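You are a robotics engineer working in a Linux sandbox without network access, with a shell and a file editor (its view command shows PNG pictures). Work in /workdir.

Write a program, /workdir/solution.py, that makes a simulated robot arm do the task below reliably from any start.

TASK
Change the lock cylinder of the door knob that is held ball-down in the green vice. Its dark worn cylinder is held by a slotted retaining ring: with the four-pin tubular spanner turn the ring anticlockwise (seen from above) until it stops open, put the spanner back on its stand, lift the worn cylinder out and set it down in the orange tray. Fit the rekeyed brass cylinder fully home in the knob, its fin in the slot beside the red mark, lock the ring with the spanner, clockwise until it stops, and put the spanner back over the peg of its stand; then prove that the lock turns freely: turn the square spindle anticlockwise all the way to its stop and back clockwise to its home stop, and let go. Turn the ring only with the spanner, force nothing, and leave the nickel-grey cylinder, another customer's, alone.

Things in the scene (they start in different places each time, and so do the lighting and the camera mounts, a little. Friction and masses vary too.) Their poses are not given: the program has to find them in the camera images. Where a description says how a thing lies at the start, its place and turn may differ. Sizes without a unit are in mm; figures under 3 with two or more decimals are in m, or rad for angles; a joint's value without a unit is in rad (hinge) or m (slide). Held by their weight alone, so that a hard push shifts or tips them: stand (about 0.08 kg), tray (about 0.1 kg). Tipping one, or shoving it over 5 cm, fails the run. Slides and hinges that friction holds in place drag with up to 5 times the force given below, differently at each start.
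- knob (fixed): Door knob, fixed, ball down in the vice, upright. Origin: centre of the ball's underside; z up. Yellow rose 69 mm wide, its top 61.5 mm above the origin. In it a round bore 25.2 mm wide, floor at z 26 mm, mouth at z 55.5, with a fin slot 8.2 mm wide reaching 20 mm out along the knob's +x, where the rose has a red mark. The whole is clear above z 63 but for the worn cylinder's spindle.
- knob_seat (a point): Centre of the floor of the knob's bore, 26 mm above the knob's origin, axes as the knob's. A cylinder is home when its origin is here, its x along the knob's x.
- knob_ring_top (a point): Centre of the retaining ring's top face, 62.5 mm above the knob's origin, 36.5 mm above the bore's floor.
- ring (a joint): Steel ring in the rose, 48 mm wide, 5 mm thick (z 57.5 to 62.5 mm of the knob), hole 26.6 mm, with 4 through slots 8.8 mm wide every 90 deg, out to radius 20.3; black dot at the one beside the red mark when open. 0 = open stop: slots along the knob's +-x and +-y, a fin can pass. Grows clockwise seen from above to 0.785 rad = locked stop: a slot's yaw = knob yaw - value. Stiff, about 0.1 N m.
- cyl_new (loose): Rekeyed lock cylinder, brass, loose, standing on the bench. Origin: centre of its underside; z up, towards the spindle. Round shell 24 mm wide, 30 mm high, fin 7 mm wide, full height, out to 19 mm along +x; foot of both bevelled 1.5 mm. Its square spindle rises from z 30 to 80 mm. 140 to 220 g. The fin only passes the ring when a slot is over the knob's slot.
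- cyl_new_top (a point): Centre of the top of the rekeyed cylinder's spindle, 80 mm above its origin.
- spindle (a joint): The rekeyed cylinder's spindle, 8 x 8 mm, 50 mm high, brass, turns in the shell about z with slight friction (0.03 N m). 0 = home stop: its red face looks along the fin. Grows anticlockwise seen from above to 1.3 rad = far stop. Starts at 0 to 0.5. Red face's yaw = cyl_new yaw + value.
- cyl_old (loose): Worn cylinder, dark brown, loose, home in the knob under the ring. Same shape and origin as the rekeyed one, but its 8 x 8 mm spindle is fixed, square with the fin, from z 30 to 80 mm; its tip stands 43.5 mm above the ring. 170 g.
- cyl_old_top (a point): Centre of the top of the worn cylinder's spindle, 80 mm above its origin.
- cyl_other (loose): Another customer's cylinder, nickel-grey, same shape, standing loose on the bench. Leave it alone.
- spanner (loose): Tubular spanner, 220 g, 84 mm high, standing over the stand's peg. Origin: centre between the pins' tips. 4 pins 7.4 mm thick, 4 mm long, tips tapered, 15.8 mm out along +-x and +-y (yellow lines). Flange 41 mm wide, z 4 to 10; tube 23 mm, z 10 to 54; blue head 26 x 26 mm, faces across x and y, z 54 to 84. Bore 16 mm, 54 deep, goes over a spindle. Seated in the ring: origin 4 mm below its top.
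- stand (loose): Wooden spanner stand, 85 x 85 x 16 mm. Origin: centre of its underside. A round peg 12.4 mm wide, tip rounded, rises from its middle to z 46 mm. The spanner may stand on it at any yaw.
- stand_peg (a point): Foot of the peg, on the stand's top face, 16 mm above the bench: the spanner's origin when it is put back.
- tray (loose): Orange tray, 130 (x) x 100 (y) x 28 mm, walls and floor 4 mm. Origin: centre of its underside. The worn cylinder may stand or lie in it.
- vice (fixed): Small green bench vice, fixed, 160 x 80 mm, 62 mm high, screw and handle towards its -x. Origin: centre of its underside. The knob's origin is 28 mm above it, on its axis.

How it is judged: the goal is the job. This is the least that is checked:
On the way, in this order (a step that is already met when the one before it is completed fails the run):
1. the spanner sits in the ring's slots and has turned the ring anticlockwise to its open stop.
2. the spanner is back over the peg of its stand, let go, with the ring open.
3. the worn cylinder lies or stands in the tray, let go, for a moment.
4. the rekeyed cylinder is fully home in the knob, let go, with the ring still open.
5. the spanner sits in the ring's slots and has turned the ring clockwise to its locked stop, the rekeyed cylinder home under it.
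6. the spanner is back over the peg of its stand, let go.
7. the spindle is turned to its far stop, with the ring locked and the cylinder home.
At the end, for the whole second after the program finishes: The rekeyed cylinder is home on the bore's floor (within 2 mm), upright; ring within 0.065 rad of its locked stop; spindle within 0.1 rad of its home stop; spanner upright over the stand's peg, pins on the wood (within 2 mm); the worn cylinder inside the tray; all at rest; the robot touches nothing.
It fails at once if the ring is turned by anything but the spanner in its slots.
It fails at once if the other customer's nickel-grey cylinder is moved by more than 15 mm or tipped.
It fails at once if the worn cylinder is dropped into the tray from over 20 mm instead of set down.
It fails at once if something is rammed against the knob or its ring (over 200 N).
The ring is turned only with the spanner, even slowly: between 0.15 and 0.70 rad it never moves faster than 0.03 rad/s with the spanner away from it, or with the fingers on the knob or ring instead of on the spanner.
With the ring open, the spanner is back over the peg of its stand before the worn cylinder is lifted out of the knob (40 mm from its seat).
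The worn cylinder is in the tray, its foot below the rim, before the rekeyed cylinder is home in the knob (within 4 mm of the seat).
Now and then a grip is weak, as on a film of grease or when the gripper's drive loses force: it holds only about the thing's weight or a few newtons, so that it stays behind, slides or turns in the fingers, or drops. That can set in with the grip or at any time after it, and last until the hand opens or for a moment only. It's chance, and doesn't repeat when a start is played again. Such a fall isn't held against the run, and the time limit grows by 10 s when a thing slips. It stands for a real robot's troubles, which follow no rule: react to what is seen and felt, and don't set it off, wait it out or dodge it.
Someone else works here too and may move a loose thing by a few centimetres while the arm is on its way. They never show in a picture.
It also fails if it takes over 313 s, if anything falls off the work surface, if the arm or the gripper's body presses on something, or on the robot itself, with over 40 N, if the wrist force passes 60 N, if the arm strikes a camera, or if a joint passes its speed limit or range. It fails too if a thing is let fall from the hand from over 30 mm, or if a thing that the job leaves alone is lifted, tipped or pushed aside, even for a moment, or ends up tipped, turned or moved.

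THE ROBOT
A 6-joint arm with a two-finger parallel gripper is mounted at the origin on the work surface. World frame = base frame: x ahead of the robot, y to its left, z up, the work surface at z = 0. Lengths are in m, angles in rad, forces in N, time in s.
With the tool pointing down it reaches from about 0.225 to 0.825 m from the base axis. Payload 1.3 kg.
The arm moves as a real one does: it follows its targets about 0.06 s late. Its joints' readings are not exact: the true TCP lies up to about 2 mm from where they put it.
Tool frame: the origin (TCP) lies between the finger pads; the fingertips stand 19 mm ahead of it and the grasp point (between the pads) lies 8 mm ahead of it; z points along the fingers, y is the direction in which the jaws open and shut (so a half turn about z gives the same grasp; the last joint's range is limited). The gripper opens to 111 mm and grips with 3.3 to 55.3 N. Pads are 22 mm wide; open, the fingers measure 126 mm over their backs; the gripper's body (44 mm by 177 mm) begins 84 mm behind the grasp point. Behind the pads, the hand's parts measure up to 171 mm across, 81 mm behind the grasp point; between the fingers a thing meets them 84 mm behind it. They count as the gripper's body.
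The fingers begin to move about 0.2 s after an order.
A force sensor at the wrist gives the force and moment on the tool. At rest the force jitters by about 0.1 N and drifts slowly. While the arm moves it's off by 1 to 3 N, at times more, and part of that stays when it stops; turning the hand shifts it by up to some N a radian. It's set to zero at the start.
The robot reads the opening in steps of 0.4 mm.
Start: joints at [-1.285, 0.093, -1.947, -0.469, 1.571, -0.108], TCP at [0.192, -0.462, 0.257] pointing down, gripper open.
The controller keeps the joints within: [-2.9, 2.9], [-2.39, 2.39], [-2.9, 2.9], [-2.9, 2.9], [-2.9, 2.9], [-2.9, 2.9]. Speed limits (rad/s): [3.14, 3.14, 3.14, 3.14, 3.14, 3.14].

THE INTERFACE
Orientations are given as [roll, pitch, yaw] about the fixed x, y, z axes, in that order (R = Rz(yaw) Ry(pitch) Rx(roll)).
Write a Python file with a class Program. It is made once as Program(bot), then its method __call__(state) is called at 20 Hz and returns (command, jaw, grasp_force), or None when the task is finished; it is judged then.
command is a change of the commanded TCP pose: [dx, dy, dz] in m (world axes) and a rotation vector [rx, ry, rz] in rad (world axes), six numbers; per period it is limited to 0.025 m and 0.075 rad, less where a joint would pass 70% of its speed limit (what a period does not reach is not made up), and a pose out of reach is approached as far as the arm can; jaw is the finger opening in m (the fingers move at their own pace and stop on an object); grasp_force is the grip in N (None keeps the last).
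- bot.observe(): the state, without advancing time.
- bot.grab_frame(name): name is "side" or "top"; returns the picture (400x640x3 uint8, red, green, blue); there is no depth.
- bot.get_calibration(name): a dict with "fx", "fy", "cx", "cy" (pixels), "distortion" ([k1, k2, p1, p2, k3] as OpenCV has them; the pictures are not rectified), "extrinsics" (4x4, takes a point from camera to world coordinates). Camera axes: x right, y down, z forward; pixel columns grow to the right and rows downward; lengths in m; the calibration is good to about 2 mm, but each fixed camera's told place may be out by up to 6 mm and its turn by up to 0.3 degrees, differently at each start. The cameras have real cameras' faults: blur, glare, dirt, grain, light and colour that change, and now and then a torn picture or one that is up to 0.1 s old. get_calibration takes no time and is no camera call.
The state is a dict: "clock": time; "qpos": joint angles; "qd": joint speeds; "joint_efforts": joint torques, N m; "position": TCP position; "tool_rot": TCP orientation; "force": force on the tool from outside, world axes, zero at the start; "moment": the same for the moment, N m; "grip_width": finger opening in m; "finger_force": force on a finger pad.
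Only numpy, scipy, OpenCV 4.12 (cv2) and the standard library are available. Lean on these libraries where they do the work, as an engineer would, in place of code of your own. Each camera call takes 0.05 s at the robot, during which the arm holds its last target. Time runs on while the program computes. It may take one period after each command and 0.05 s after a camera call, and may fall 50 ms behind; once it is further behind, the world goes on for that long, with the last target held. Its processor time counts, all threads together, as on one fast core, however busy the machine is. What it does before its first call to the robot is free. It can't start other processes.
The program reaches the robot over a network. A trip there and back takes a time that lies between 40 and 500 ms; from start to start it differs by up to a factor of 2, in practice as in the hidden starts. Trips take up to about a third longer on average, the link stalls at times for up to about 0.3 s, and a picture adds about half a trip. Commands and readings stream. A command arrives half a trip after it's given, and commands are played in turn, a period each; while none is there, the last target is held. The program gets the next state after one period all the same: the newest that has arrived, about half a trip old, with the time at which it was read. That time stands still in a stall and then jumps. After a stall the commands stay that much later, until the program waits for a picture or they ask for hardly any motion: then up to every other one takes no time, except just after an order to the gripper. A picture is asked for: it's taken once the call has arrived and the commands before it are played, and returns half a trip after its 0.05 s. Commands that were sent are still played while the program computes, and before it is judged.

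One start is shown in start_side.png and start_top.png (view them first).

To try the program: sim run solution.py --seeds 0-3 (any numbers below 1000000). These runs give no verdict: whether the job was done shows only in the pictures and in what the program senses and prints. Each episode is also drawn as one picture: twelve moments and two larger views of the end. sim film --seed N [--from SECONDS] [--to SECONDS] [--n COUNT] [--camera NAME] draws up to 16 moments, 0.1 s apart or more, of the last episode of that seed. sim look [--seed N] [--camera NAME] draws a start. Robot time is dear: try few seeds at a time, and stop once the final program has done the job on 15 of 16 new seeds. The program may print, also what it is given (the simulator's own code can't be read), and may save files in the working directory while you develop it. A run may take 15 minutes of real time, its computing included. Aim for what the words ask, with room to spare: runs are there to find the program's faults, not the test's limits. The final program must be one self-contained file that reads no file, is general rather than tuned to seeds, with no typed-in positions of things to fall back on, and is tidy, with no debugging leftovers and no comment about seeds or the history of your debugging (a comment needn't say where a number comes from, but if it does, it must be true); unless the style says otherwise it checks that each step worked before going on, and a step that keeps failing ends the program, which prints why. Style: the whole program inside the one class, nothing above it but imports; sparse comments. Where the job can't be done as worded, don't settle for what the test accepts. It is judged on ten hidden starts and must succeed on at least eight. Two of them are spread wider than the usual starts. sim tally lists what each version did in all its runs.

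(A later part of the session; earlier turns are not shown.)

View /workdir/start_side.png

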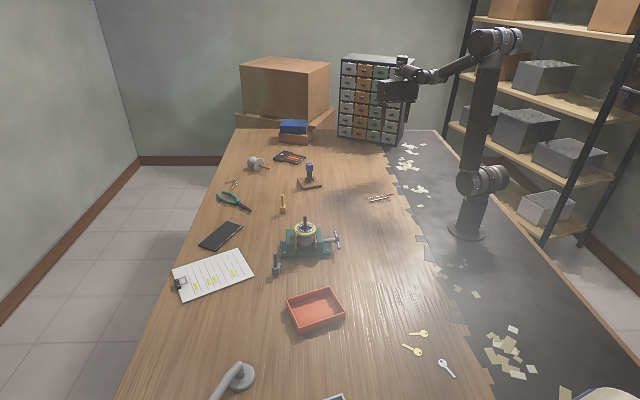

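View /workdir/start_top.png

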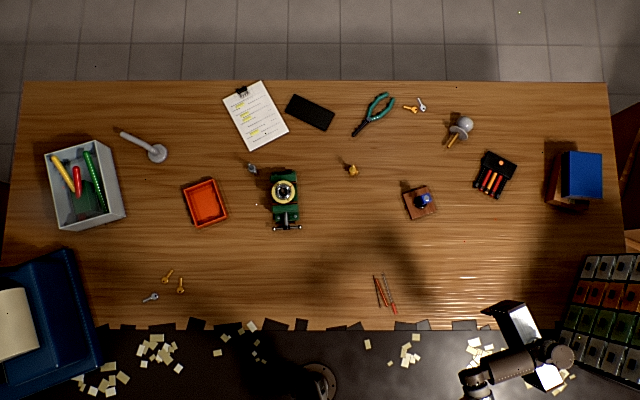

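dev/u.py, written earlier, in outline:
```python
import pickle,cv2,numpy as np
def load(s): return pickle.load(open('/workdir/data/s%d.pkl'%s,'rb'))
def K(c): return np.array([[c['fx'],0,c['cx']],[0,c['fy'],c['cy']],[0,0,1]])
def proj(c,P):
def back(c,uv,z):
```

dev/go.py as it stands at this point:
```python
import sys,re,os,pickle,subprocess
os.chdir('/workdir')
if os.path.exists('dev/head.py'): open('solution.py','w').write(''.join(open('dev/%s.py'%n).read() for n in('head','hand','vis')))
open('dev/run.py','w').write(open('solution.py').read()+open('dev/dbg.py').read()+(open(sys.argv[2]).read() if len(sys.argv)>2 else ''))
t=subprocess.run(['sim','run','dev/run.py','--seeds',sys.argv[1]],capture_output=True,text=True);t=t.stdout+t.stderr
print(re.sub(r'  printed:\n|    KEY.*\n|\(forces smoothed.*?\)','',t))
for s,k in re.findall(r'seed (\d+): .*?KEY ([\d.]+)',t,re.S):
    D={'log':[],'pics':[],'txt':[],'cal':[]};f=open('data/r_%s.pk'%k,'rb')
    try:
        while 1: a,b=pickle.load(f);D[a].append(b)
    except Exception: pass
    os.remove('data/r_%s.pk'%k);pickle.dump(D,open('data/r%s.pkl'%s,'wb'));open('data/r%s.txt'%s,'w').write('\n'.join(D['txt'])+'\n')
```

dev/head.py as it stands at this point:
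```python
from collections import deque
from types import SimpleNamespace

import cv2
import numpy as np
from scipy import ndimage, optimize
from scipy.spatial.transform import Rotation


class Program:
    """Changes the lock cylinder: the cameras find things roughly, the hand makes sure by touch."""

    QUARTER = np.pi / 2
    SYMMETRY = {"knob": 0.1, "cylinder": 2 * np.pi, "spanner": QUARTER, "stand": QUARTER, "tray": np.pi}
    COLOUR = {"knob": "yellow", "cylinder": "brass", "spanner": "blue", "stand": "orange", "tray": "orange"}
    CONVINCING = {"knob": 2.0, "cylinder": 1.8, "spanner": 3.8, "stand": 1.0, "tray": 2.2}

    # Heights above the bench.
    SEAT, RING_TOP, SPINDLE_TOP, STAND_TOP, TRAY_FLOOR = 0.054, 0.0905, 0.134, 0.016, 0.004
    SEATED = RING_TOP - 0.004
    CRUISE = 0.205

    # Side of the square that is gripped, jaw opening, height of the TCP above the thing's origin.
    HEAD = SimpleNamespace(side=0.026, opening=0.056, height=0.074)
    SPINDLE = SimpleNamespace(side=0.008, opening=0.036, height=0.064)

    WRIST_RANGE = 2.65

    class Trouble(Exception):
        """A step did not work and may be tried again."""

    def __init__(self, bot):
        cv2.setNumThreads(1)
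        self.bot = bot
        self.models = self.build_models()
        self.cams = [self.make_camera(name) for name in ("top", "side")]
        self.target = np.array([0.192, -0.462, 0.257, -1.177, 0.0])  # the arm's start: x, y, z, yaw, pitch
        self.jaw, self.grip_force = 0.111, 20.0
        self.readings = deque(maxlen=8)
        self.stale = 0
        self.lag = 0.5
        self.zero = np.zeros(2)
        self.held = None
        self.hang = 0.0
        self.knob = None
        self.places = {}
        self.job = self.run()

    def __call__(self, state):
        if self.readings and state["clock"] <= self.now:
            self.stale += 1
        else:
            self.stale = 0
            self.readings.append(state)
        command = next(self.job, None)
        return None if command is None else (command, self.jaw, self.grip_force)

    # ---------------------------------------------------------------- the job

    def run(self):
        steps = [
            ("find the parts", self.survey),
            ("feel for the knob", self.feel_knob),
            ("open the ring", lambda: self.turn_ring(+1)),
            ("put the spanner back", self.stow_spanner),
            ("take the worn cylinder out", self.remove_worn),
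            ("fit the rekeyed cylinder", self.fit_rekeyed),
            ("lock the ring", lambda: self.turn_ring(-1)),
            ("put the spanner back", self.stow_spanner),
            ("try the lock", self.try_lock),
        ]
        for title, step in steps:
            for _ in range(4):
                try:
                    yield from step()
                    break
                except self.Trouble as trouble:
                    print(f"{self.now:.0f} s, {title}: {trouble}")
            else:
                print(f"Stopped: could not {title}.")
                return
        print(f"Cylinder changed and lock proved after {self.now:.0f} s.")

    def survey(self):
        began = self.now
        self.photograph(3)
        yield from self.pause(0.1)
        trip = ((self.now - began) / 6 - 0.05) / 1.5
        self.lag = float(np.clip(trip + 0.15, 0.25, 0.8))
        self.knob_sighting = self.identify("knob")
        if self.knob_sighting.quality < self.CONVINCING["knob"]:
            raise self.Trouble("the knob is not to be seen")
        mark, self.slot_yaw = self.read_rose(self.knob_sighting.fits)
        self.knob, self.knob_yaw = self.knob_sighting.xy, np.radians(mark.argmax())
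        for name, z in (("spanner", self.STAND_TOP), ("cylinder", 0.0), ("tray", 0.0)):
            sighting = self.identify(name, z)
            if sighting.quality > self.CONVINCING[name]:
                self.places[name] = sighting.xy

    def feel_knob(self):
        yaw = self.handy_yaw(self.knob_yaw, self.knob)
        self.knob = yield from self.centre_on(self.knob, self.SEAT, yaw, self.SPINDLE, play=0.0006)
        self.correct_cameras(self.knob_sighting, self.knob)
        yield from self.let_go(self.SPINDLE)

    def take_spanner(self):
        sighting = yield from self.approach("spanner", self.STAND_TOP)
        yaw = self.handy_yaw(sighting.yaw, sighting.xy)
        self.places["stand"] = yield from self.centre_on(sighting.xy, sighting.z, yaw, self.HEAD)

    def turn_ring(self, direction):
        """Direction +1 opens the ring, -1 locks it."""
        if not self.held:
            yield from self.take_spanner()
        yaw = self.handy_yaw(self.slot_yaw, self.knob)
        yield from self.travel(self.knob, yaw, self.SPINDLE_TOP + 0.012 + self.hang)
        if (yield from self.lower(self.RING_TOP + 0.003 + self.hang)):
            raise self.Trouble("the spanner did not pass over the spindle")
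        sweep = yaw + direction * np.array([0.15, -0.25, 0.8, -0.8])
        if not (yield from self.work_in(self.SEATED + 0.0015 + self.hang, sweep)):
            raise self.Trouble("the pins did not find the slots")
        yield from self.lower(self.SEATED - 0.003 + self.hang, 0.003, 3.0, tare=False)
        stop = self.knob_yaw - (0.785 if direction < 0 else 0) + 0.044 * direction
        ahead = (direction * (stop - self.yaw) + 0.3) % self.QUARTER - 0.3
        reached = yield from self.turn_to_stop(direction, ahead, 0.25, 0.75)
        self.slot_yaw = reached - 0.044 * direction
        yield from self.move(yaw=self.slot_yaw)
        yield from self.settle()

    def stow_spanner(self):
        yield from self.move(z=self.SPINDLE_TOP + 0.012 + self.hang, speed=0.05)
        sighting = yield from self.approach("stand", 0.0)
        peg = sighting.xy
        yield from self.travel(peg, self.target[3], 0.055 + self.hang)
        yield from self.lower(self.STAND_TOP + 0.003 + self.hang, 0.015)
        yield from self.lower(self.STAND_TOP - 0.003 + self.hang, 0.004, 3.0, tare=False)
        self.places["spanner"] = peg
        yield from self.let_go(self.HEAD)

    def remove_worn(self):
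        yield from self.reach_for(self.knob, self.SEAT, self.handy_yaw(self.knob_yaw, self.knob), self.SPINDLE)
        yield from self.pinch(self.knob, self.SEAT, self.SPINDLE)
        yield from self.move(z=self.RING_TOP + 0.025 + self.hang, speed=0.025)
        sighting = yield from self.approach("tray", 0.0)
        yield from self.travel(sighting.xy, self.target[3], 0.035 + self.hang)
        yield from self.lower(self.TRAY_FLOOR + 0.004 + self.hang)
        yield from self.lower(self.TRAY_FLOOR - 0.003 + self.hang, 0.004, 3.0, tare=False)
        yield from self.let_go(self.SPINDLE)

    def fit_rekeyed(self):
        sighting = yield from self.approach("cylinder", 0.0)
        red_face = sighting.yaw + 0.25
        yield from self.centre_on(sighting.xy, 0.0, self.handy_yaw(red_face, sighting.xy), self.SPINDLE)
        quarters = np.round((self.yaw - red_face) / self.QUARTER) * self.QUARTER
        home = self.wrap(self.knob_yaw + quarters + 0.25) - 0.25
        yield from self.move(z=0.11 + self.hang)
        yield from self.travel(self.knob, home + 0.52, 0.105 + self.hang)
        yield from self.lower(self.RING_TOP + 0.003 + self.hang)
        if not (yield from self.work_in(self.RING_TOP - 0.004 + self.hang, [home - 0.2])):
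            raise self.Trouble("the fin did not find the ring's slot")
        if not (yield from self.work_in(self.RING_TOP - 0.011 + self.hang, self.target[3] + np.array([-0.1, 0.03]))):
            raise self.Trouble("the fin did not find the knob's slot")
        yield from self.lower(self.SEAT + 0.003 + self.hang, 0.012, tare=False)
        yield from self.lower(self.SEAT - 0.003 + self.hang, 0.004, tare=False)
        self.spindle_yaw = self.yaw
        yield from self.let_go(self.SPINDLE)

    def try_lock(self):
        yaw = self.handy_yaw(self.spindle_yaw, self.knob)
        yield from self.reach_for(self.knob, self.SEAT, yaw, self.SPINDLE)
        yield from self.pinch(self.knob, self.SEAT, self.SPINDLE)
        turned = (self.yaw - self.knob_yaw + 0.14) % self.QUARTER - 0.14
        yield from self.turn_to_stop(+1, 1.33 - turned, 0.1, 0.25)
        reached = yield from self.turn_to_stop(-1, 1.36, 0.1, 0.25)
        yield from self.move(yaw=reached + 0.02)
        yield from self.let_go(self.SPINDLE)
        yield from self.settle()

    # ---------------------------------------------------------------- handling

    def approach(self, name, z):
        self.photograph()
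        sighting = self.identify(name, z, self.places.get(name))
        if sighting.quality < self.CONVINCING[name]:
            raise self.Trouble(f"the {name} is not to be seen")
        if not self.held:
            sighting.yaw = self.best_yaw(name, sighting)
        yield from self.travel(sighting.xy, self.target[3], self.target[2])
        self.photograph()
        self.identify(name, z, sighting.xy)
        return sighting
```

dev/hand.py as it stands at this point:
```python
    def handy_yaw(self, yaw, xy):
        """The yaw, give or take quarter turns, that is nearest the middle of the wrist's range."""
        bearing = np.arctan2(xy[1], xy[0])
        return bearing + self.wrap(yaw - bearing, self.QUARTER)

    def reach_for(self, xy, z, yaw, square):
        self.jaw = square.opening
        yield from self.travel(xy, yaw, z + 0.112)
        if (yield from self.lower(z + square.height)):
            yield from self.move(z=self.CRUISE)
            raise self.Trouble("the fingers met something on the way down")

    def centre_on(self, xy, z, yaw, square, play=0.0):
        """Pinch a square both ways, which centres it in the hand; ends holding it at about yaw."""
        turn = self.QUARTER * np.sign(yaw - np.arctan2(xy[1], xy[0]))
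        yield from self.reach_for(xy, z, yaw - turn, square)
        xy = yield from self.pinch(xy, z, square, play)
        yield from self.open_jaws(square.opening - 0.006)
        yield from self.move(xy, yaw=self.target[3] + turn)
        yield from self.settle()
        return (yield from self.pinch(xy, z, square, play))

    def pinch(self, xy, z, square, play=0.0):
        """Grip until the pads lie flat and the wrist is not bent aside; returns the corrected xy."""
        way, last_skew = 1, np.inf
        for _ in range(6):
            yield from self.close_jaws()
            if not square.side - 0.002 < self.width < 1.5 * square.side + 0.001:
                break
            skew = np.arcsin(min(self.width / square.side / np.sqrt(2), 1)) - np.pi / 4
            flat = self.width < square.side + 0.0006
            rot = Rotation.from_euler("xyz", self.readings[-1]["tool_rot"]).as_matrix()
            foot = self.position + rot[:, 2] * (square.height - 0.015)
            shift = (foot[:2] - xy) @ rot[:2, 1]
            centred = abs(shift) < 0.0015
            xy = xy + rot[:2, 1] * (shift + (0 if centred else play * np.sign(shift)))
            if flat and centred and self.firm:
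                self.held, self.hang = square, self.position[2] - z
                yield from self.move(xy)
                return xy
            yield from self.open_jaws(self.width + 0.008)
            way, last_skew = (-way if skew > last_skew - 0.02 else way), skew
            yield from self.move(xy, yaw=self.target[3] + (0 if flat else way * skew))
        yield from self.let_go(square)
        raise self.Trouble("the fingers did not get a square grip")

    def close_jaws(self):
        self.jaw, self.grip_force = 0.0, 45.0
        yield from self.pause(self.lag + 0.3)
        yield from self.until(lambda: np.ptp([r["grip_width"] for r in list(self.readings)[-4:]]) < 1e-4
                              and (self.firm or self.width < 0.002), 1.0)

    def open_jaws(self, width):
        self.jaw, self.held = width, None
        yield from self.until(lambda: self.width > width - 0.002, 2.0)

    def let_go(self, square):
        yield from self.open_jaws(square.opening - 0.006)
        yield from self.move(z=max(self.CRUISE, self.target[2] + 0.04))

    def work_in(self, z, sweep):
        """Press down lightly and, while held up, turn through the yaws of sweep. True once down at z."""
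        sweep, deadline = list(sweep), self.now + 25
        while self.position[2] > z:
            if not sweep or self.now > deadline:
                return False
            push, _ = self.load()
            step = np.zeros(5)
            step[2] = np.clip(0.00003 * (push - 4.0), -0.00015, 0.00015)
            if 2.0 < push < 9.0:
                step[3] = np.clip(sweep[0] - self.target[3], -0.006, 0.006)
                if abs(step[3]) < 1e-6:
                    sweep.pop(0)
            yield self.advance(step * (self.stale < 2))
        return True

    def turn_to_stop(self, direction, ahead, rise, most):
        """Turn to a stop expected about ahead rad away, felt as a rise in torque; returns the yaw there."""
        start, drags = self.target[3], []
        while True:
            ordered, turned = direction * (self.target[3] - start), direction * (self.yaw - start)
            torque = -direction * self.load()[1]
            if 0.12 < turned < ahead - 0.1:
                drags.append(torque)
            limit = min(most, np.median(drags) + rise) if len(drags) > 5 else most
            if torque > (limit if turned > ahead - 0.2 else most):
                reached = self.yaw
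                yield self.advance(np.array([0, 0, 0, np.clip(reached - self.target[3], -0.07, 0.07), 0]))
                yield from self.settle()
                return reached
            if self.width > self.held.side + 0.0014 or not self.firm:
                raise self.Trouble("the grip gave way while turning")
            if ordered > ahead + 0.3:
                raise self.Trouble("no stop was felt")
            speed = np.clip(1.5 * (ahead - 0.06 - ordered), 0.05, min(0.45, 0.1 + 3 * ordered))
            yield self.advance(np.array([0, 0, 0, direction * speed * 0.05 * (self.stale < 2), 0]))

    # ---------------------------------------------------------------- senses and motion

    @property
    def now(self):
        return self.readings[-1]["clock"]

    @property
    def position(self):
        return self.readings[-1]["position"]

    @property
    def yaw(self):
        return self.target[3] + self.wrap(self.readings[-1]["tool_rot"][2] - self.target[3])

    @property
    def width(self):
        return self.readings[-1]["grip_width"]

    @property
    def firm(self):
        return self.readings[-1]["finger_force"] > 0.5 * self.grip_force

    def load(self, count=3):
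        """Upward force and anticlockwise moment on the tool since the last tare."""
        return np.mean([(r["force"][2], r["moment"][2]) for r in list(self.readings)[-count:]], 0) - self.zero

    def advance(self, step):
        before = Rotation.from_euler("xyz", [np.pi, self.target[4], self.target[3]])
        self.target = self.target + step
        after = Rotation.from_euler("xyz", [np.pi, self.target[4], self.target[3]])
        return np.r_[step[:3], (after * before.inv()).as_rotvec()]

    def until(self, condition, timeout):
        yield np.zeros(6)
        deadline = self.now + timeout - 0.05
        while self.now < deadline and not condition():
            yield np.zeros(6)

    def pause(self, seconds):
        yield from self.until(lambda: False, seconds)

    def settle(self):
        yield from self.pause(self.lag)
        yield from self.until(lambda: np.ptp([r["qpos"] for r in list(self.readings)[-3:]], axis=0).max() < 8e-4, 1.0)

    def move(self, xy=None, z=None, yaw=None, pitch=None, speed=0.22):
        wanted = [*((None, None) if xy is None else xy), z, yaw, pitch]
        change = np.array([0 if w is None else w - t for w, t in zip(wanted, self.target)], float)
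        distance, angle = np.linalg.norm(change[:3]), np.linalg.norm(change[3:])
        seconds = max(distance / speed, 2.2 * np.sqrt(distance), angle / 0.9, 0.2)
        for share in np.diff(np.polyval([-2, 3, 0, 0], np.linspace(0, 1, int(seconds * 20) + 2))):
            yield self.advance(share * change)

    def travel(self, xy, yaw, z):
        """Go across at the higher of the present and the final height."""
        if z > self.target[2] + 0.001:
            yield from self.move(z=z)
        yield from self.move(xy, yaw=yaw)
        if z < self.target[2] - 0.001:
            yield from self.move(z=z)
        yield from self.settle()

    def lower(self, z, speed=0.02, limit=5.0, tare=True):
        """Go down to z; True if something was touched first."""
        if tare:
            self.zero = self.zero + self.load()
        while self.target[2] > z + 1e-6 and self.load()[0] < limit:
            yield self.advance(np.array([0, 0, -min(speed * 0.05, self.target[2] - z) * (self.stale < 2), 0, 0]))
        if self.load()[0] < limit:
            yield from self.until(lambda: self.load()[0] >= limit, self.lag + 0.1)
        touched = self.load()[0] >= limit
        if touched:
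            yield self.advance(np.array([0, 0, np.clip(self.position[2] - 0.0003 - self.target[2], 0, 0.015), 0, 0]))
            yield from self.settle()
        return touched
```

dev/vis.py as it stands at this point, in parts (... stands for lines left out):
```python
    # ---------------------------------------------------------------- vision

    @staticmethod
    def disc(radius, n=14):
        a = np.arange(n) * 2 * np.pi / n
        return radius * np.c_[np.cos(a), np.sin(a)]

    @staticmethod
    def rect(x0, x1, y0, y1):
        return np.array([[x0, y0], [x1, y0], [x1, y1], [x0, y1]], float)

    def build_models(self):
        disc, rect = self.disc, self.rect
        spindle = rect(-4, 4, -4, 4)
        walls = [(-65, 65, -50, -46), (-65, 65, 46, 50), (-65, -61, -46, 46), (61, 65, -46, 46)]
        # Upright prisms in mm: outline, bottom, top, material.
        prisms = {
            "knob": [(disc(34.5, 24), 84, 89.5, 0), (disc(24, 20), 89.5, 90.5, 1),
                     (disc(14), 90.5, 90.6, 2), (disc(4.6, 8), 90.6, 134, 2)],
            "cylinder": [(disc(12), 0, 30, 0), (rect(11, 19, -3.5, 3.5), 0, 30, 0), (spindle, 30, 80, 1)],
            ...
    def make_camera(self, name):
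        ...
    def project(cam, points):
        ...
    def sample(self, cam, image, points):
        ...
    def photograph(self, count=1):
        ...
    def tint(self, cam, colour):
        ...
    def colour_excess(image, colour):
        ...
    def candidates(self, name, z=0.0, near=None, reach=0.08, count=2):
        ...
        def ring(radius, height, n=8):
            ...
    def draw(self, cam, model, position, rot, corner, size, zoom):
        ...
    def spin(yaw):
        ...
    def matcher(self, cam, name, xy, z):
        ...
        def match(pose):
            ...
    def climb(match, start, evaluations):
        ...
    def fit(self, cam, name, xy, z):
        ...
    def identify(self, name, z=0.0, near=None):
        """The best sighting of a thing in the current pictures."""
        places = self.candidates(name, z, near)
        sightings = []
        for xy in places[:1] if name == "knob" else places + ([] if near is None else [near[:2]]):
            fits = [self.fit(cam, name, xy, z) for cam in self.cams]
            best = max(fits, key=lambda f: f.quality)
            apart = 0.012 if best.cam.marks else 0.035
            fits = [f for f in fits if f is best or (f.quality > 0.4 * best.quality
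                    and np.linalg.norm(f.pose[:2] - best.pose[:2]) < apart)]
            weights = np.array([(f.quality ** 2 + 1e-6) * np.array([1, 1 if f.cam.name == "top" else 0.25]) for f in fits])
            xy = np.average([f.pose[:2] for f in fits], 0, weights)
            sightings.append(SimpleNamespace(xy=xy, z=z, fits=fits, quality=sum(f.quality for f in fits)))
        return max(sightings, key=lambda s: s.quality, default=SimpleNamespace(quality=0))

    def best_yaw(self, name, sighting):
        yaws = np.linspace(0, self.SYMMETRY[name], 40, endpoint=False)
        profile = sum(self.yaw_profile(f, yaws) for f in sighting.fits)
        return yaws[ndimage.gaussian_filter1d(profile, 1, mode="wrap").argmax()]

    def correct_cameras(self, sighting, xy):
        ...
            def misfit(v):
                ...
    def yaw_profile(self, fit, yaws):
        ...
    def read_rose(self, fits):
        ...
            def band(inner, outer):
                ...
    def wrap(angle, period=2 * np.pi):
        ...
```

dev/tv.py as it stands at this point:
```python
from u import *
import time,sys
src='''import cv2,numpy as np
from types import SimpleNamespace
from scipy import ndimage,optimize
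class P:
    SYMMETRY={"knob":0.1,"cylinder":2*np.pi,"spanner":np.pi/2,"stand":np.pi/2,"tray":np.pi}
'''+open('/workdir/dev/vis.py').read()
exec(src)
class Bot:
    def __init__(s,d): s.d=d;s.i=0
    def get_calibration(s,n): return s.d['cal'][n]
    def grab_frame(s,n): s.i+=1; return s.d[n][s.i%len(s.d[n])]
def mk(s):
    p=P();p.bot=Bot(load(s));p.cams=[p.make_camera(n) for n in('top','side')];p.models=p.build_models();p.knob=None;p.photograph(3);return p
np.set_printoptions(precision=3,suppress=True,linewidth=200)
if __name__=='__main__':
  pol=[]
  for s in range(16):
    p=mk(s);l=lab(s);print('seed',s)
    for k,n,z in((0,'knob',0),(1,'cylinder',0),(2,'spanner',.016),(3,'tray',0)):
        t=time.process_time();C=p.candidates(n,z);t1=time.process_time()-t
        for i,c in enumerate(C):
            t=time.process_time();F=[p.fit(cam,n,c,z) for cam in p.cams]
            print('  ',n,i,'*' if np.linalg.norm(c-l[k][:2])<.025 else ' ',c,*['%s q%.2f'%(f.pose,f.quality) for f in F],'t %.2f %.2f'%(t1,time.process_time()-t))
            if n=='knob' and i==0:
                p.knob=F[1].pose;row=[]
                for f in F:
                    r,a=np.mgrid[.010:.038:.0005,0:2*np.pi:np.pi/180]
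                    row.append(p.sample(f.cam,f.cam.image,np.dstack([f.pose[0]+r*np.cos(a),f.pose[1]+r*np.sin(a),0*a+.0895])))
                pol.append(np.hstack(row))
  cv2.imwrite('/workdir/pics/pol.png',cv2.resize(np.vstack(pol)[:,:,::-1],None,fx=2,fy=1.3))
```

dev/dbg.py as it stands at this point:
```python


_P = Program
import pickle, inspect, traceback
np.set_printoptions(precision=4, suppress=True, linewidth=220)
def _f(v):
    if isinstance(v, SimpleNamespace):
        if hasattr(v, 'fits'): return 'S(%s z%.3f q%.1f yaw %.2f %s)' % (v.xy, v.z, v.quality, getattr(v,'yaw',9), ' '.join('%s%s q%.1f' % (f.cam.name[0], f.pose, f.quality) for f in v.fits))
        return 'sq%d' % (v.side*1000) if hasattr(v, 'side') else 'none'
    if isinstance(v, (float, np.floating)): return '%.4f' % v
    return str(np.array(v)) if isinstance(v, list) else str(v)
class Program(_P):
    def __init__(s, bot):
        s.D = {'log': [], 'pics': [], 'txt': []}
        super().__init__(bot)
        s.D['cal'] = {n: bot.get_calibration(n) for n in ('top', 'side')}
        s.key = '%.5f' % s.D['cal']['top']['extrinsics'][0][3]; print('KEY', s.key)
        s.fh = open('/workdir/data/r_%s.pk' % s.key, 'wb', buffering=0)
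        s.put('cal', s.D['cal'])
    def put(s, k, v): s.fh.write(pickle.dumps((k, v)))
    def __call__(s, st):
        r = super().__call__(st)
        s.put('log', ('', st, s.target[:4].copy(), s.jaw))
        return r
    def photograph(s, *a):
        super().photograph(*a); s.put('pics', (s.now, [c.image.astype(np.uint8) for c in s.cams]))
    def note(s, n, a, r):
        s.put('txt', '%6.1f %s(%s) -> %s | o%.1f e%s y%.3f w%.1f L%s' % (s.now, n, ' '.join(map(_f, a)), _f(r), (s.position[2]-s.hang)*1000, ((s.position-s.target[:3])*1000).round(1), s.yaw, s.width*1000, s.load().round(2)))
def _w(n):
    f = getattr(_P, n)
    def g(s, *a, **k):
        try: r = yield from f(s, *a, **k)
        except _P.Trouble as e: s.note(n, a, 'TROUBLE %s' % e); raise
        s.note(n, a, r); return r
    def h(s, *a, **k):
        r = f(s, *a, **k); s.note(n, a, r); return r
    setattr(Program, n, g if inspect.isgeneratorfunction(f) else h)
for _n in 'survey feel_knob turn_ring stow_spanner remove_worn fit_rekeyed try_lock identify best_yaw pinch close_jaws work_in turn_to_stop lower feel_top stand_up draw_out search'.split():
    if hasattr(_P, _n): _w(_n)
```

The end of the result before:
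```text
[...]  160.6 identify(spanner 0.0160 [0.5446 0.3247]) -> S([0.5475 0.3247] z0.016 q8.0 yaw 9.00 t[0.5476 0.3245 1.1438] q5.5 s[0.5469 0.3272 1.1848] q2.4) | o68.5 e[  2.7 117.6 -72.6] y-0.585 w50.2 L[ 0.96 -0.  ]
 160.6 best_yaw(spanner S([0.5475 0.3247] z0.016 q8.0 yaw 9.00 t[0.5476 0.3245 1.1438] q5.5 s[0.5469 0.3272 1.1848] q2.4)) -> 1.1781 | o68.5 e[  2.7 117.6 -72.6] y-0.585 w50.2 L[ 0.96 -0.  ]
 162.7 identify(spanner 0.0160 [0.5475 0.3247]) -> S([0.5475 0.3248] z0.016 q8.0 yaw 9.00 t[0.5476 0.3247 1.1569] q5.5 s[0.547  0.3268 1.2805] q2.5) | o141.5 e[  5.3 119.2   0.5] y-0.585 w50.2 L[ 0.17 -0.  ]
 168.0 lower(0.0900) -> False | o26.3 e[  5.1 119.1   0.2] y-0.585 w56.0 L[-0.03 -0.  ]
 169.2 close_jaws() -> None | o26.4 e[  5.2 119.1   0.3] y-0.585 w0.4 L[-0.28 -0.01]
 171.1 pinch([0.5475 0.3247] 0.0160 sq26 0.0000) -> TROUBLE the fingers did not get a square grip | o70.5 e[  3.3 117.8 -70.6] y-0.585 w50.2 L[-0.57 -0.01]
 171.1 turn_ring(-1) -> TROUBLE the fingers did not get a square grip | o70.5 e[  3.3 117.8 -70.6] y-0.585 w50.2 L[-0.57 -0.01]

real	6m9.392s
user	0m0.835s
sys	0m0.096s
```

```bash
cd /workdir; python3 dev/pl.py data/r3.pkl 40 56; cat > dev/cr.py <<'E'
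from u import *
import sys
D=pickle.load(open('/workdir/data/r%s.pkl'%sys.argv[1],'rb'));p=list(map(float,sys.argv[2:5]));a,b=map(float,sys.argv[5:7]);r=int(sys.argv[7]) if len(sys.argv)>7 else 35;o=[]
for t,I in D['pics']:
    if a<=t<=b:
        c=np.vstack([cv2.resize(cv2.getRectSubPix(im[:,:,::-1].copy(),(2*r,2*r),tuple(np.round(proj(D['cal'][0][n],p)[0])+.5)),(360,360),interpolation=cv2.INTER_CUBIC) for n,im in zip(('top','side'),I)]);cv2.putText(c,'%.1f'%t,(5,20),0,.6,(255,255,255));o.append(c)
cv2.imwrite('/workdir/pics/cr.png',np.hstack(o[:5]))
E
python3 dev/cr.py 3 .55 .328 .02 19 91
```

View /workdir/pics/p.png

View /workdir/pics/cr.png

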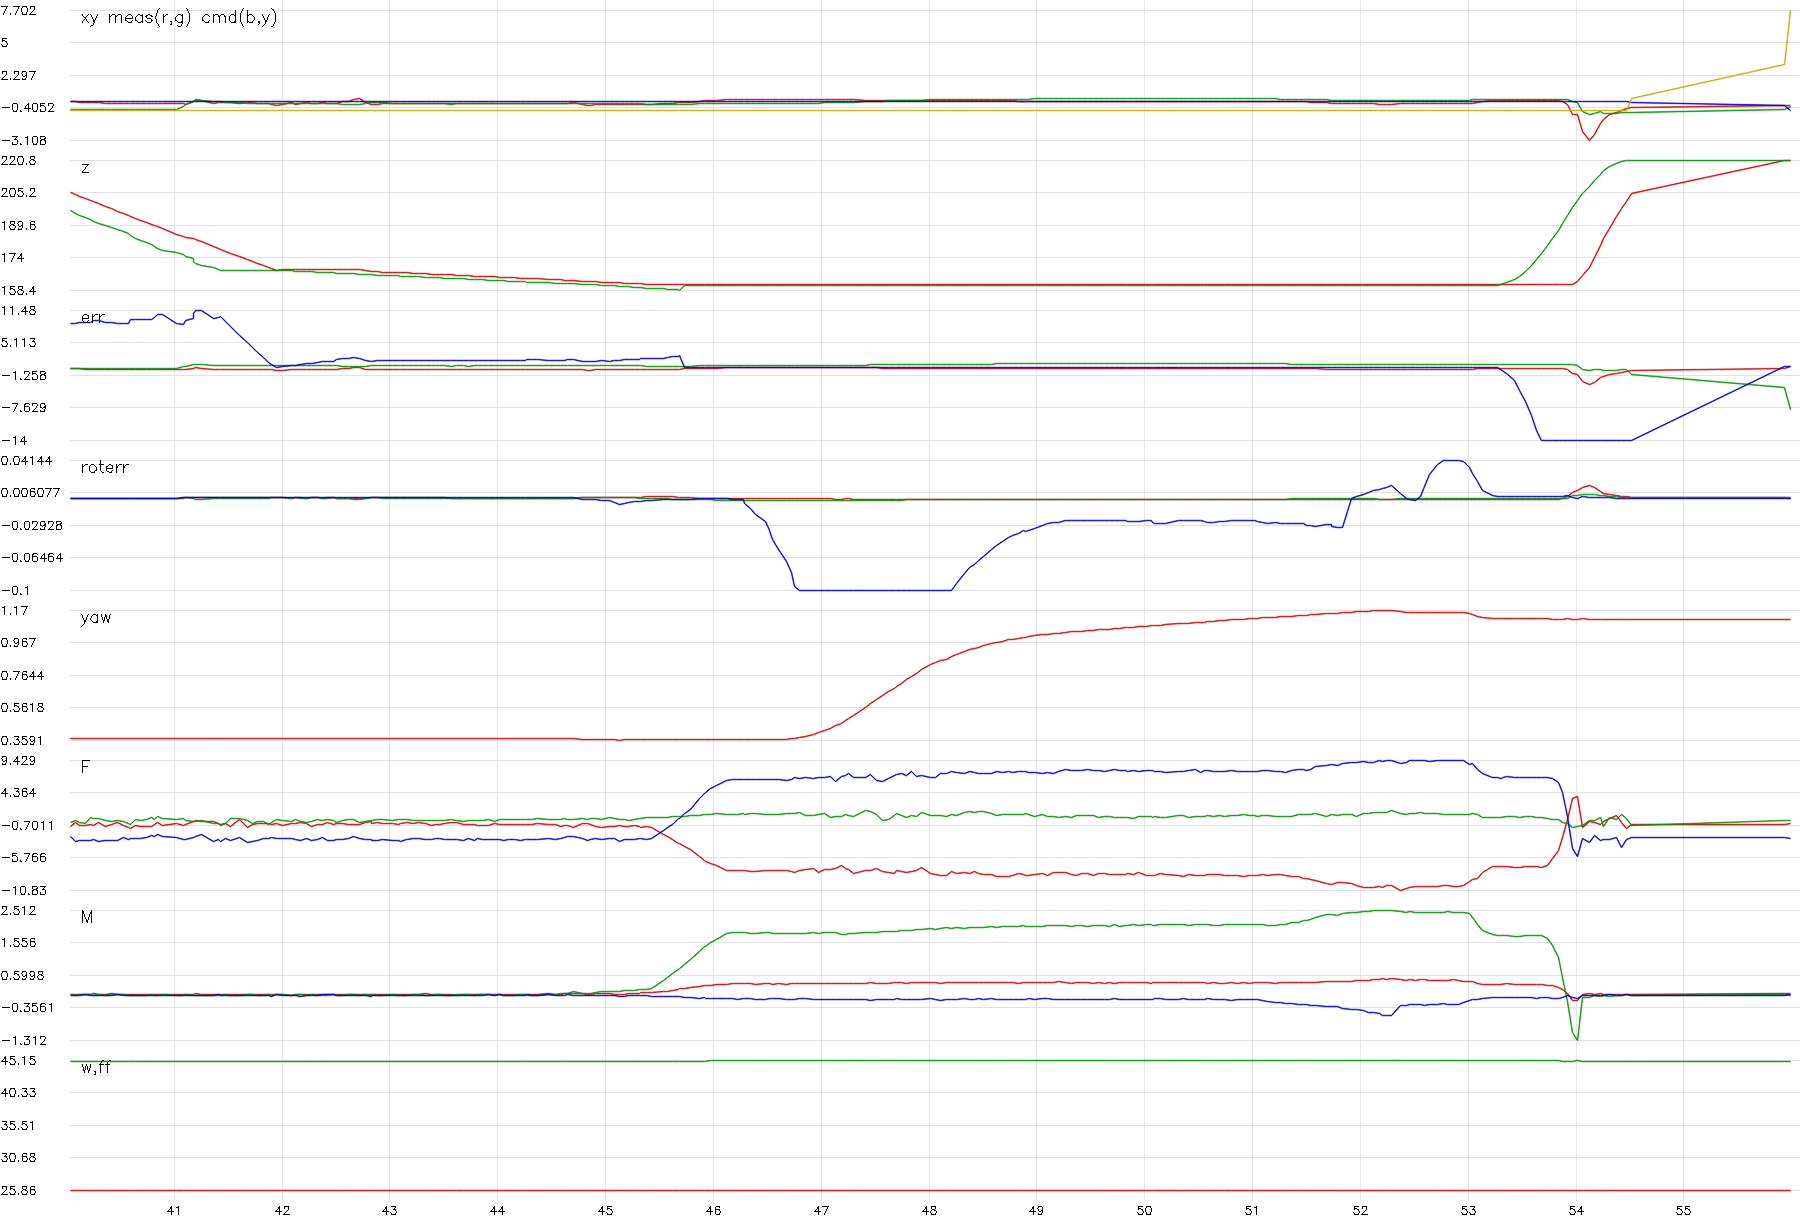

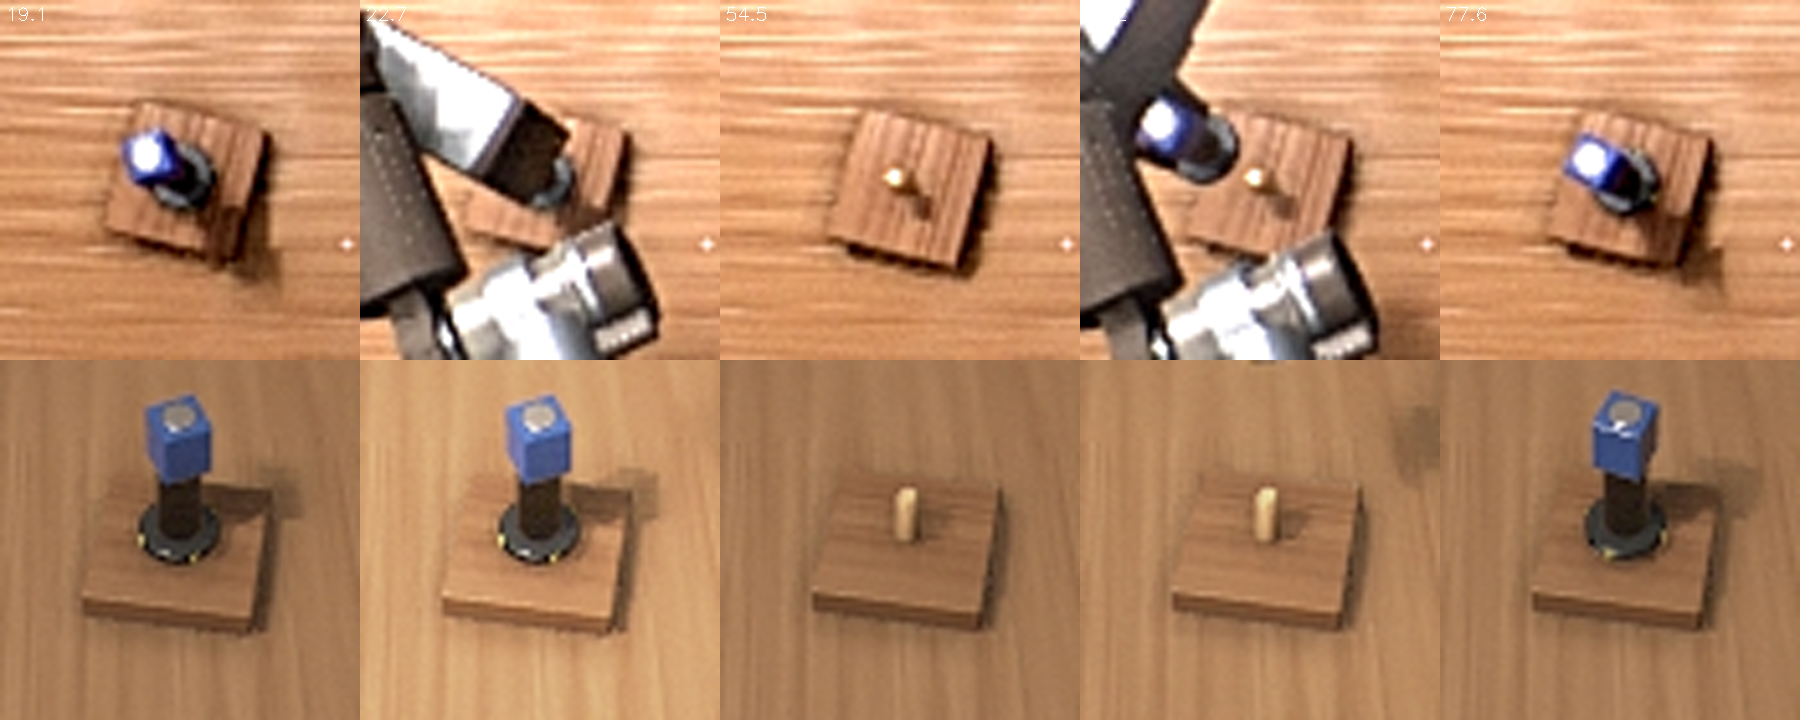

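```bash
cd /workdir; python3 - <<'E'
s=open('dev/head.py').read()
a=s.index("        for name, z in ((\"spanner\"")
s=s[:a]+'''
    def feel_knob(self):
        yaw = self.handy_yaw(self.knob_yaw, self.knob)
        self.knob = yield from self.centre_on(self.knob, self.SEAT, yaw, self.SPINDLE, play=0.0006)
        self.correct_cameras(self.knob_sighting, self.knob)
        yield from self.let_go()
        for name, z in (("spanner", self.STAND_TOP), ("cylinder", 0.0), ("tray", 0.0)):
            self.remember(name, self.identify(name, z))

    def turn_ring(self, direction):
        """Direction +1 opens the ring, -1 locks it."""
        yield from self.take_spanner()
        if not self.at_knob(self.target):
            yield from self.draw_out(self.SPINDLE_TOP + 0.025)
            yield from self.travel(self.knob, self.handy_yaw(self.slot_yaw, self.knob), self.target[2])
            self.check_grip()
            if (yield from self.lower(self.RING_TOP + 0.0015 + self.hang)):
                if self.foot > self.SPINDLE_TOP - 0.01:
                    yield from self.stow_spanner()
                    yield from self.feel_knob()
                yield from self.give_up("the spanner stopped short of the ring")
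        sweep = self.target[3] + direction * np.array([0.15, -0.25, 0.8, -0.8])
        if not (yield from self.work_in(self.SEATED + 0.0015, sweep)):
            yield from self.give_up("the pins did not find the slots")
        if not (yield from self.set_down(self.SEATED)):
            yield from self.give_up("the spanner does not sit on the ring")
        stop = self.knob_yaw - (self.RING_TRAVEL if direction < 0 else 0) + direction * self.PIN_PLAY
        ahead = (direction * (stop - self.yaw) + 0.3) % self.QUARTER - 0.3
        stopped, reached = yield from self.turn_to_stop(direction, ahead, 0.25, 0.75)
        self.slot_yaw = reached - direction * self.PIN_PLAY
        yield from self.move(yaw=self.slot_yaw)
        if not stopped:
            yield from self.give_up("the ring was not felt to reach its stop")
        if direction > 0:
            self.knob_yaw += 0.6 * self.wrap(self.slot_yaw - self.knob_yaw, self.QUARTER)

    def take_spanner(self):
        if self.held:
            return
        spanner = yield from self.approach("spanner")
        if self.at_knob(spanner.xy):
            z = (yield from self.feel_top(self.RING_TOP + 0.084)) - 0.084
            spanner = SimpleNamespace(xy=self.knob, z=z, yaw=spanner.yaw, fits=[])
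        xy = yield from self.centre_on(spanner.xy, spanner.z, self.handy_yaw(spanner.yaw, spanner.xy), self.HEAD)
        if spanner.z == self.STAND_TOP:
            self.correct_cameras(spanner, xy)
            self.known["stand"] = SimpleNamespace(xy=xy, z=0.0, yaw=0.0, fits=[])

    def stow_spanner(self):
        yield from self.take_spanner()
        yield from self.draw_out(self.SPINDLE_TOP + 0.02)
        peg = (yield from self.approach("stand")).xy
        for offset in np.r_[np.zeros((1, 2)), self.disc(0.007, 4)]:
            yield from self.travel(peg + offset, self.target[3], 0.056 + self.hang)
            self.check_grip()
            yield from self.lower(self.STAND_TOP + 0.002 + self.hang)
            if self.foot < self.STAND_TOP + 0.016:
                break
        yield from self.set_down(self.STAND_TOP)
        yield from self.let_go()
        placed = SimpleNamespace(xy=self.target[:2], z=self.STAND_TOP, yaw=self.target[3], fits=[])
        self.known["spanner"] = placed
        spanner = yield from self.approach("spanner")
        if spanner.z != self.STAND_TOP:
            raise self.Trouble("the spanner is not on its stand")
        self.known["spanner"] = spanner

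    def remove_worn(self):
        yield from self.reach_for(self.knob, self.SEAT, self.handy_yaw(self.knob_yaw, self.knob), self.SPINDLE)
        yield from self.pinch(self.knob, self.SEAT, self.SPINDLE)
        yield from self.draw_out(self.RING_TOP + 0.03, guided=0.04)
        tray = yield from self.approach("tray")
        yield from self.travel(tray.xy, self.target[3], 0.045 + self.hang)
        self.check_grip()
        if not (yield from self.lower(self.TRAY_FLOOR + 0.002 + self.hang)):
            yield from self.set_down(self.TRAY_FLOOR)
        self.check_grip()
        yield from self.let_go()

    def fit_rekeyed(self):
        brass = yield from self.approach("cylinder")
        # The spindle is up to 0.5 rad ahead of the fin. Take it by the faces that suit the wrist at both ends.
        ends = [[self.within_turn(yaw + 0.25 + k * self.QUARTER, xy) for yaw, xy in
                 ((brass.yaw, brass.xy), (self.knob_yaw, self.knob))] for k in range(4)]
        take, fit = min(ends, key=lambda e: max(abs(e[0] - self.bearing(brass.xy)), abs(e[1]) + 0.3))
        yield from self.centre_on(brass.xy, brass.z, take, self.SPINDLE)
        yield from self.draw_out(self.RING_TOP + 0.03)
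        # Sweeping clockwise, the fin's bevel first meets the edge that pushes the ring against its open stop.
        yield from self.travel(self.knob, fit + 0.27, self.target[2])
        self.check_grip()
        yield from self.lower(self.RING_TOP + 0.0015 + self.hang)
        if not (yield from self.work_in(self.RING_TOP - 0.004, [fit - 0.45])):
            raise self.Trouble("the fin did not find the ring's slot")
        if not (yield from self.work_in(self.RING_TOP - 0.011, self.target[3] + np.array([-0.1, 0.03]))):
            raise self.Trouble("the fin did not find the knob's slot")
        yield from self.lower(self.SEAT + 0.002 + self.hang, 0.012, tare=False)
        home = yield from self.set_down(self.SEAT)
        self.spindle_yaw = self.yaw
        yield from self.let_go()
        if not home and (yield from self.feel_top(self.RING_TOP + 0.08)) > self.SPINDLE_TOP + 0.002:
            raise self.Trouble("the cylinder is not home")

    def try_lock(self):
        yaw = self.handy_yaw(self.spindle_yaw, self.knob)
        yield from self.reach_for(self.knob, self.SEAT, yaw, self.SPINDLE)
        yield from self.pinch(self.knob, self.SEAT, self.SPINDLE)
        turned = (self.yaw - self.knob_yaw + 0.14) % self.QUARTER - 0.14
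        for direction, ahead in ((+1, self.SPINDLE_TRAVEL + 0.04 - turned), (-1, self.SPINDLE_TRAVEL + 0.08)):
            stopped, self.spindle_yaw = yield from self.turn_to_stop(direction, ahead, 0.1, 0.25)
            if not stopped:
                yield from self.give_up("the spindle was not felt to reach its stop")
        yield from self.move(yaw=self.spindle_yaw + 0.02)
        yield from self.let_go()
        yield from self.settle()

    # ---------------------------------------------------------------- keeping track of things

    def remember(self, name, sighting):
        if sighting.quality > self.CONVINCING[name]:
            sighting.yaw = self.best_yaw(name, sighting)
            self.known[name] = sighting

    def approach(self, name):
        """Hover over a thing, make sure that it is still there, and return its pose."""
        for _ in range(3):
            fresh = name not in self.known
            if fresh:
                yield from self.search(name)
            thing = self.known.pop(name)
            if thing.fits:
                thing.xy = self.triangulate(thing.fits, thing.z)
            if self.at_knob(thing.xy):
                return thing
            yield from self.move(thing.xy)
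            self.photograph()
            seen = self.identify(name, thing.z, thing.xy)
            visible = seen.quality > 0.75 * self.CONVINCING[name]
            if np.linalg.norm(seen.xy - thing.xy) < 0.011 if visible else fresh:
                return thing
        raise self.Trouble(f"the {name} is not where it was seen")

    def search(self, name):
        """Swing the arm out of the way and look over the whole bench."""
        heights = (self.STAND_TOP, 0.0, self.SEATED) if name == "spanner" else (0.0,)
        for bearing in (max(self.bearing(self.target) - 0.6, -1.3), -1.25):
            yield from self.move(0.45 * self.spin(bearing)[:2, 0])
            self.photograph(2)
            self.remember(name, max((self.identify(name, z) for z in heights), key=lambda s: s.quality))
            if name in self.known:
                return
        raise self.Trouble(f"the {name} is not to be seen")

    def at_knob(self, place):
        return np.linalg.norm(place[:2] - self.knob) < 0.012

    # ---------------------------------------------------------------- handling

'''
s=s.replace("self.places = {}","self.known = {}").replace("    WRIST_RANGE = 2.65\n","    RING_TRAVEL, SPINDLE_TRAVEL = 0.785, 1.3\n    PIN_PLAY = 0.065\n    WRIST_RANGE = 2.7\n").replace("[0.192, -0.462, 0.257,","[0.192, -0.462, 0.257,")
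open('dev/head.py','w').write(s)

s=open('dev/hand.py').read()
s=s.replace('''    def handy_yaw''','''    @staticmethod
    def bearing(xy):
        return np.arctan2(xy[1], xy[0])

    def within_turn(self, yaw, xy):
        return self.bearing(xy) + self.wrap(yaw - self.bearing(xy))

    def handy_yaw''').replace('''        bearing = np.arctan2(xy[1], xy[0])
        return bearing + self.wrap(yaw - bearing, self.QUARTER)''','''        return self.bearing(xy) + self.wrap(yaw - self.bearing(xy), self.QUARTER)''').replace("yaw - np.arctan2(xy[1], xy[0])","yaw - self.bearing(xy)")
s=s.replace('''        yield from self.let_go(square)
        raise self.Trouble("the fingers did not get a square grip")''','''        yield from self.give_up("the fingers did not get a square grip")''')
s=s.replace('''            yield from self.move(z=self.CRUISE)
            raise self.Trouble("the fingers met''','''            yield from self.give_up("the fingers met''')
a=s.index("    def let_go");b=s.index("    def work_in")
s=s[:a]+'''    def let_go(self):
        if self.jaw == 0:
            yield from self.open_jaws(self.width + 0.022)
        yield from self.move(z=max(self.CRUISE, self.target[2]))

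    def give_up(self, reason):
        yield from self.let_go()
        raise self.Trouble(reason)

    def check_grip(self):
        if self.width < self.held.side - 0.003:
            self.held = None
            raise self.Trouble("it slipped out of the fingers")

    def draw_out(self, z, guided=0.008):
        """Lift the held thing's origin to z, gently while it is still guided."""
        if z + self.hang > self.target[2] + guided:
            for _ in range(int(guided / 0.001)):
                yield self.advance(np.array([0, 0, 0.001, 0, 0]))
        yield from self.move(z=z + self.hang)
        yield from self.pause(self.lag)
        self.check_grip()

    def set_down(self, z):
        """Creep down to a touch; True if it came with the held thing's origin at z."""
        if self.foot > z + 0.004:
            return False
        touched = yield from self.lower(z - 0.003 + self.hang, 0.004, 3.0, tare=False)
        return touched and abs(self.touch - self.hang - z) < 0.0018

    def feel_top(self, highest):
        """Height of what stands in the knob, felt with shut fingers."""
        self.jaw = 0.0001
        yield from self.travel(self.knob, self.target[3], highest + self.FINGERTIP + 0.01)
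        touched = yield from self.lower(self.SPINDLE_TOP + self.FINGERTIP - 0.006, 0.008, 3.0)
        yield from self.move(z=self.CRUISE)
        if not touched:
            raise self.Trouble("the knob is empty")
        return self.touch - self.FINGERTIP

'''+s[b:]
s=s.replace("while self.position[2] > z:","while self.foot > z:").replace("push, _ = self.load()","push, torque = self.load()").replace("if abs(step[3]) < 1e-6:","if abs(step[3]) < 1e-6 or -np.sign(step[3]) * torque > 0.25:")
s=s.replace("returns the yaw there.","returns success and the yaw.")
a=s.index("            if torque > (limit");b=s.index("            speed = np.clip(1.5")
s=s[:a]+'''            slipped = abs(self.width - self.held.side) > 0.0014 or not self.firm
            blocked = torque > (limit if turned > ahead - 0.2 else most)
            if slipped or blocked or ordered > ahead + 0.3:
                reached = self.yaw
                yield from self.move(yaw=reached)
                return blocked and not slipped and turned > ahead - 0.2, reached
'''+s[b:]
s=s.replace('''    @property
    def yaw(self):''','''    @property
    def foot(self):
        return self.position[2] - self.hang

    @property
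    def yaw(self):''')
s=s.replace('''            yield self.advance(np.array([0, 0, np.clip(self.position[2] - 0.0003 - self.target[2], 0, 0.015), 0, 0]))''','''            self.touch = self.position[2]
            yield self.advance(np.array([0, 0, np.clip(self.touch + 0.0001 - self.target[2], 0, 0.02), 0, 0]))''')
open('dev/hand.py','w').write(s)

s=open('dev/vis.py').read()
a=s.index("            weights = np.array");b=s.index("            sightings.append")
s=s[:a]+"            xy = self.triangulate(fits, z)\n"+s[b:]
s=s.replace('''    def best_yaw''','''    def triangulate(self, fits, z):
        def misfit(xy):
            return np.ravel([f.quality * (self.project(f.cam, np.r_[xy, z]) - f.pixel) for f in fits])

        return optimize.least_squares(misfit, fits[0].pose[:2]).x

    def best_yaw''')
open('dev/vis.py','w').write(s)
E
sed -i 's/stand_up draw_out search/stand_up draw_out search set_down/' dev/dbg.py
time python3 dev/go.py 0-3
```

```text
seed 0: ran (199.37 s, 2.78 s of it while the program computed)
  peaks : {'wrist_N': 15.11, 'joint_speed': 0.54}
    Cylinder changed and lock proved after 198 s.
seed 1: ran (161.17 s, 4.03 s of it while the program computed)
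  peaks : {'wrist_N': 12.8, 'joint_speed': 0.44}
    35 s, open the ring: it slipped out of the fingers
    54 s, open the ring: it slipped out of the fingers
    145 s, fit the rekeyed cylinder: the fin did not find the knob's slot
    150 s, fit the rekeyed cylinder: the cylinder is not to be seen
    154 s, fit the rekeyed cylinder: the cylinder is not to be seen
    158 s, fit the rekeyed cylinder: the cylinder is not to be seen
    Stopped: could not fit the rekeyed cylinder.
seed 2: stopped at 70.86 s: the program stopped with an error, or used up its computing time (70.86 s, 1.38 s of it while the program computed)
  peaks : {'wrist_N': 39.13, 'joint_speed': 0.44}
    Traceback (most recent call last):
      File "/workdir/dev/run.py", line 784, in __call__
        r = super().__call__(st)
      File "/workdir/dev/run.py", line 57, in __call__
        command = next(self.job, None)
      File "/workdir/dev/run.py", line 77, in run
        yield from step()
      File "/workdir/dev/run.py", line 794, in g
        try: r = yield from f(s, *a, **k)
                 ^^^^^^^^^^^^^^^^^^^^^^^^
      File "/workdir/dev/run.py", line 108, in turn_ring
        yield from self.take_spanner()
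      File "/workdir/dev/run.py", line 138, in take_spanner
        z = (yield from self.feel_top(self.RING_TOP + 0.084)) - 0.084
             ^^^^^^^^^^^^^^^^^^^^^^^^^^^^^^^^^^^^^^^^^^^^^^^
      File "/workdir/dev/run.py", line 794, in g
        try: r = yield from f(s, *a, **k)
                 ^^^^^^^^^^^^^^^^^^^^^^^^
      File "/workdir/dev/run.py", line 347, in feel_top
        yield from self.travel(self.knob, self.target[3], highest + self.FINGERTIP + 0.01)
                                                                    ^^^^^^^^^^^^^^
    AttributeError: 'Program' object has no attribute 'FINGERTIP'
    67 s, open the ring: the pins did not find the slots
seed 3: ran (204.86 s, 2.93 s of it while the program computed)
  peaks : {'wrist_N': 11.81, 'joint_speed': 0.47}; upsets: ['tray was moved 25 mm at 74.6 s']
    Cylinder changed and lock proved after 203 s.
seed 0 drawn, picture: /workdir/pics/film_22_0.png
seed 1 drawn, picture: /workdir/pics/film_22_1.png
seed 2 drawn, picture: /workdir/pics/film_22_2.png
seed 3 drawn, picture: /workdir/pics/film_22_3.png
4 run


real	7m15.218s
user	0m1.350s
sys	0m0.213s
```

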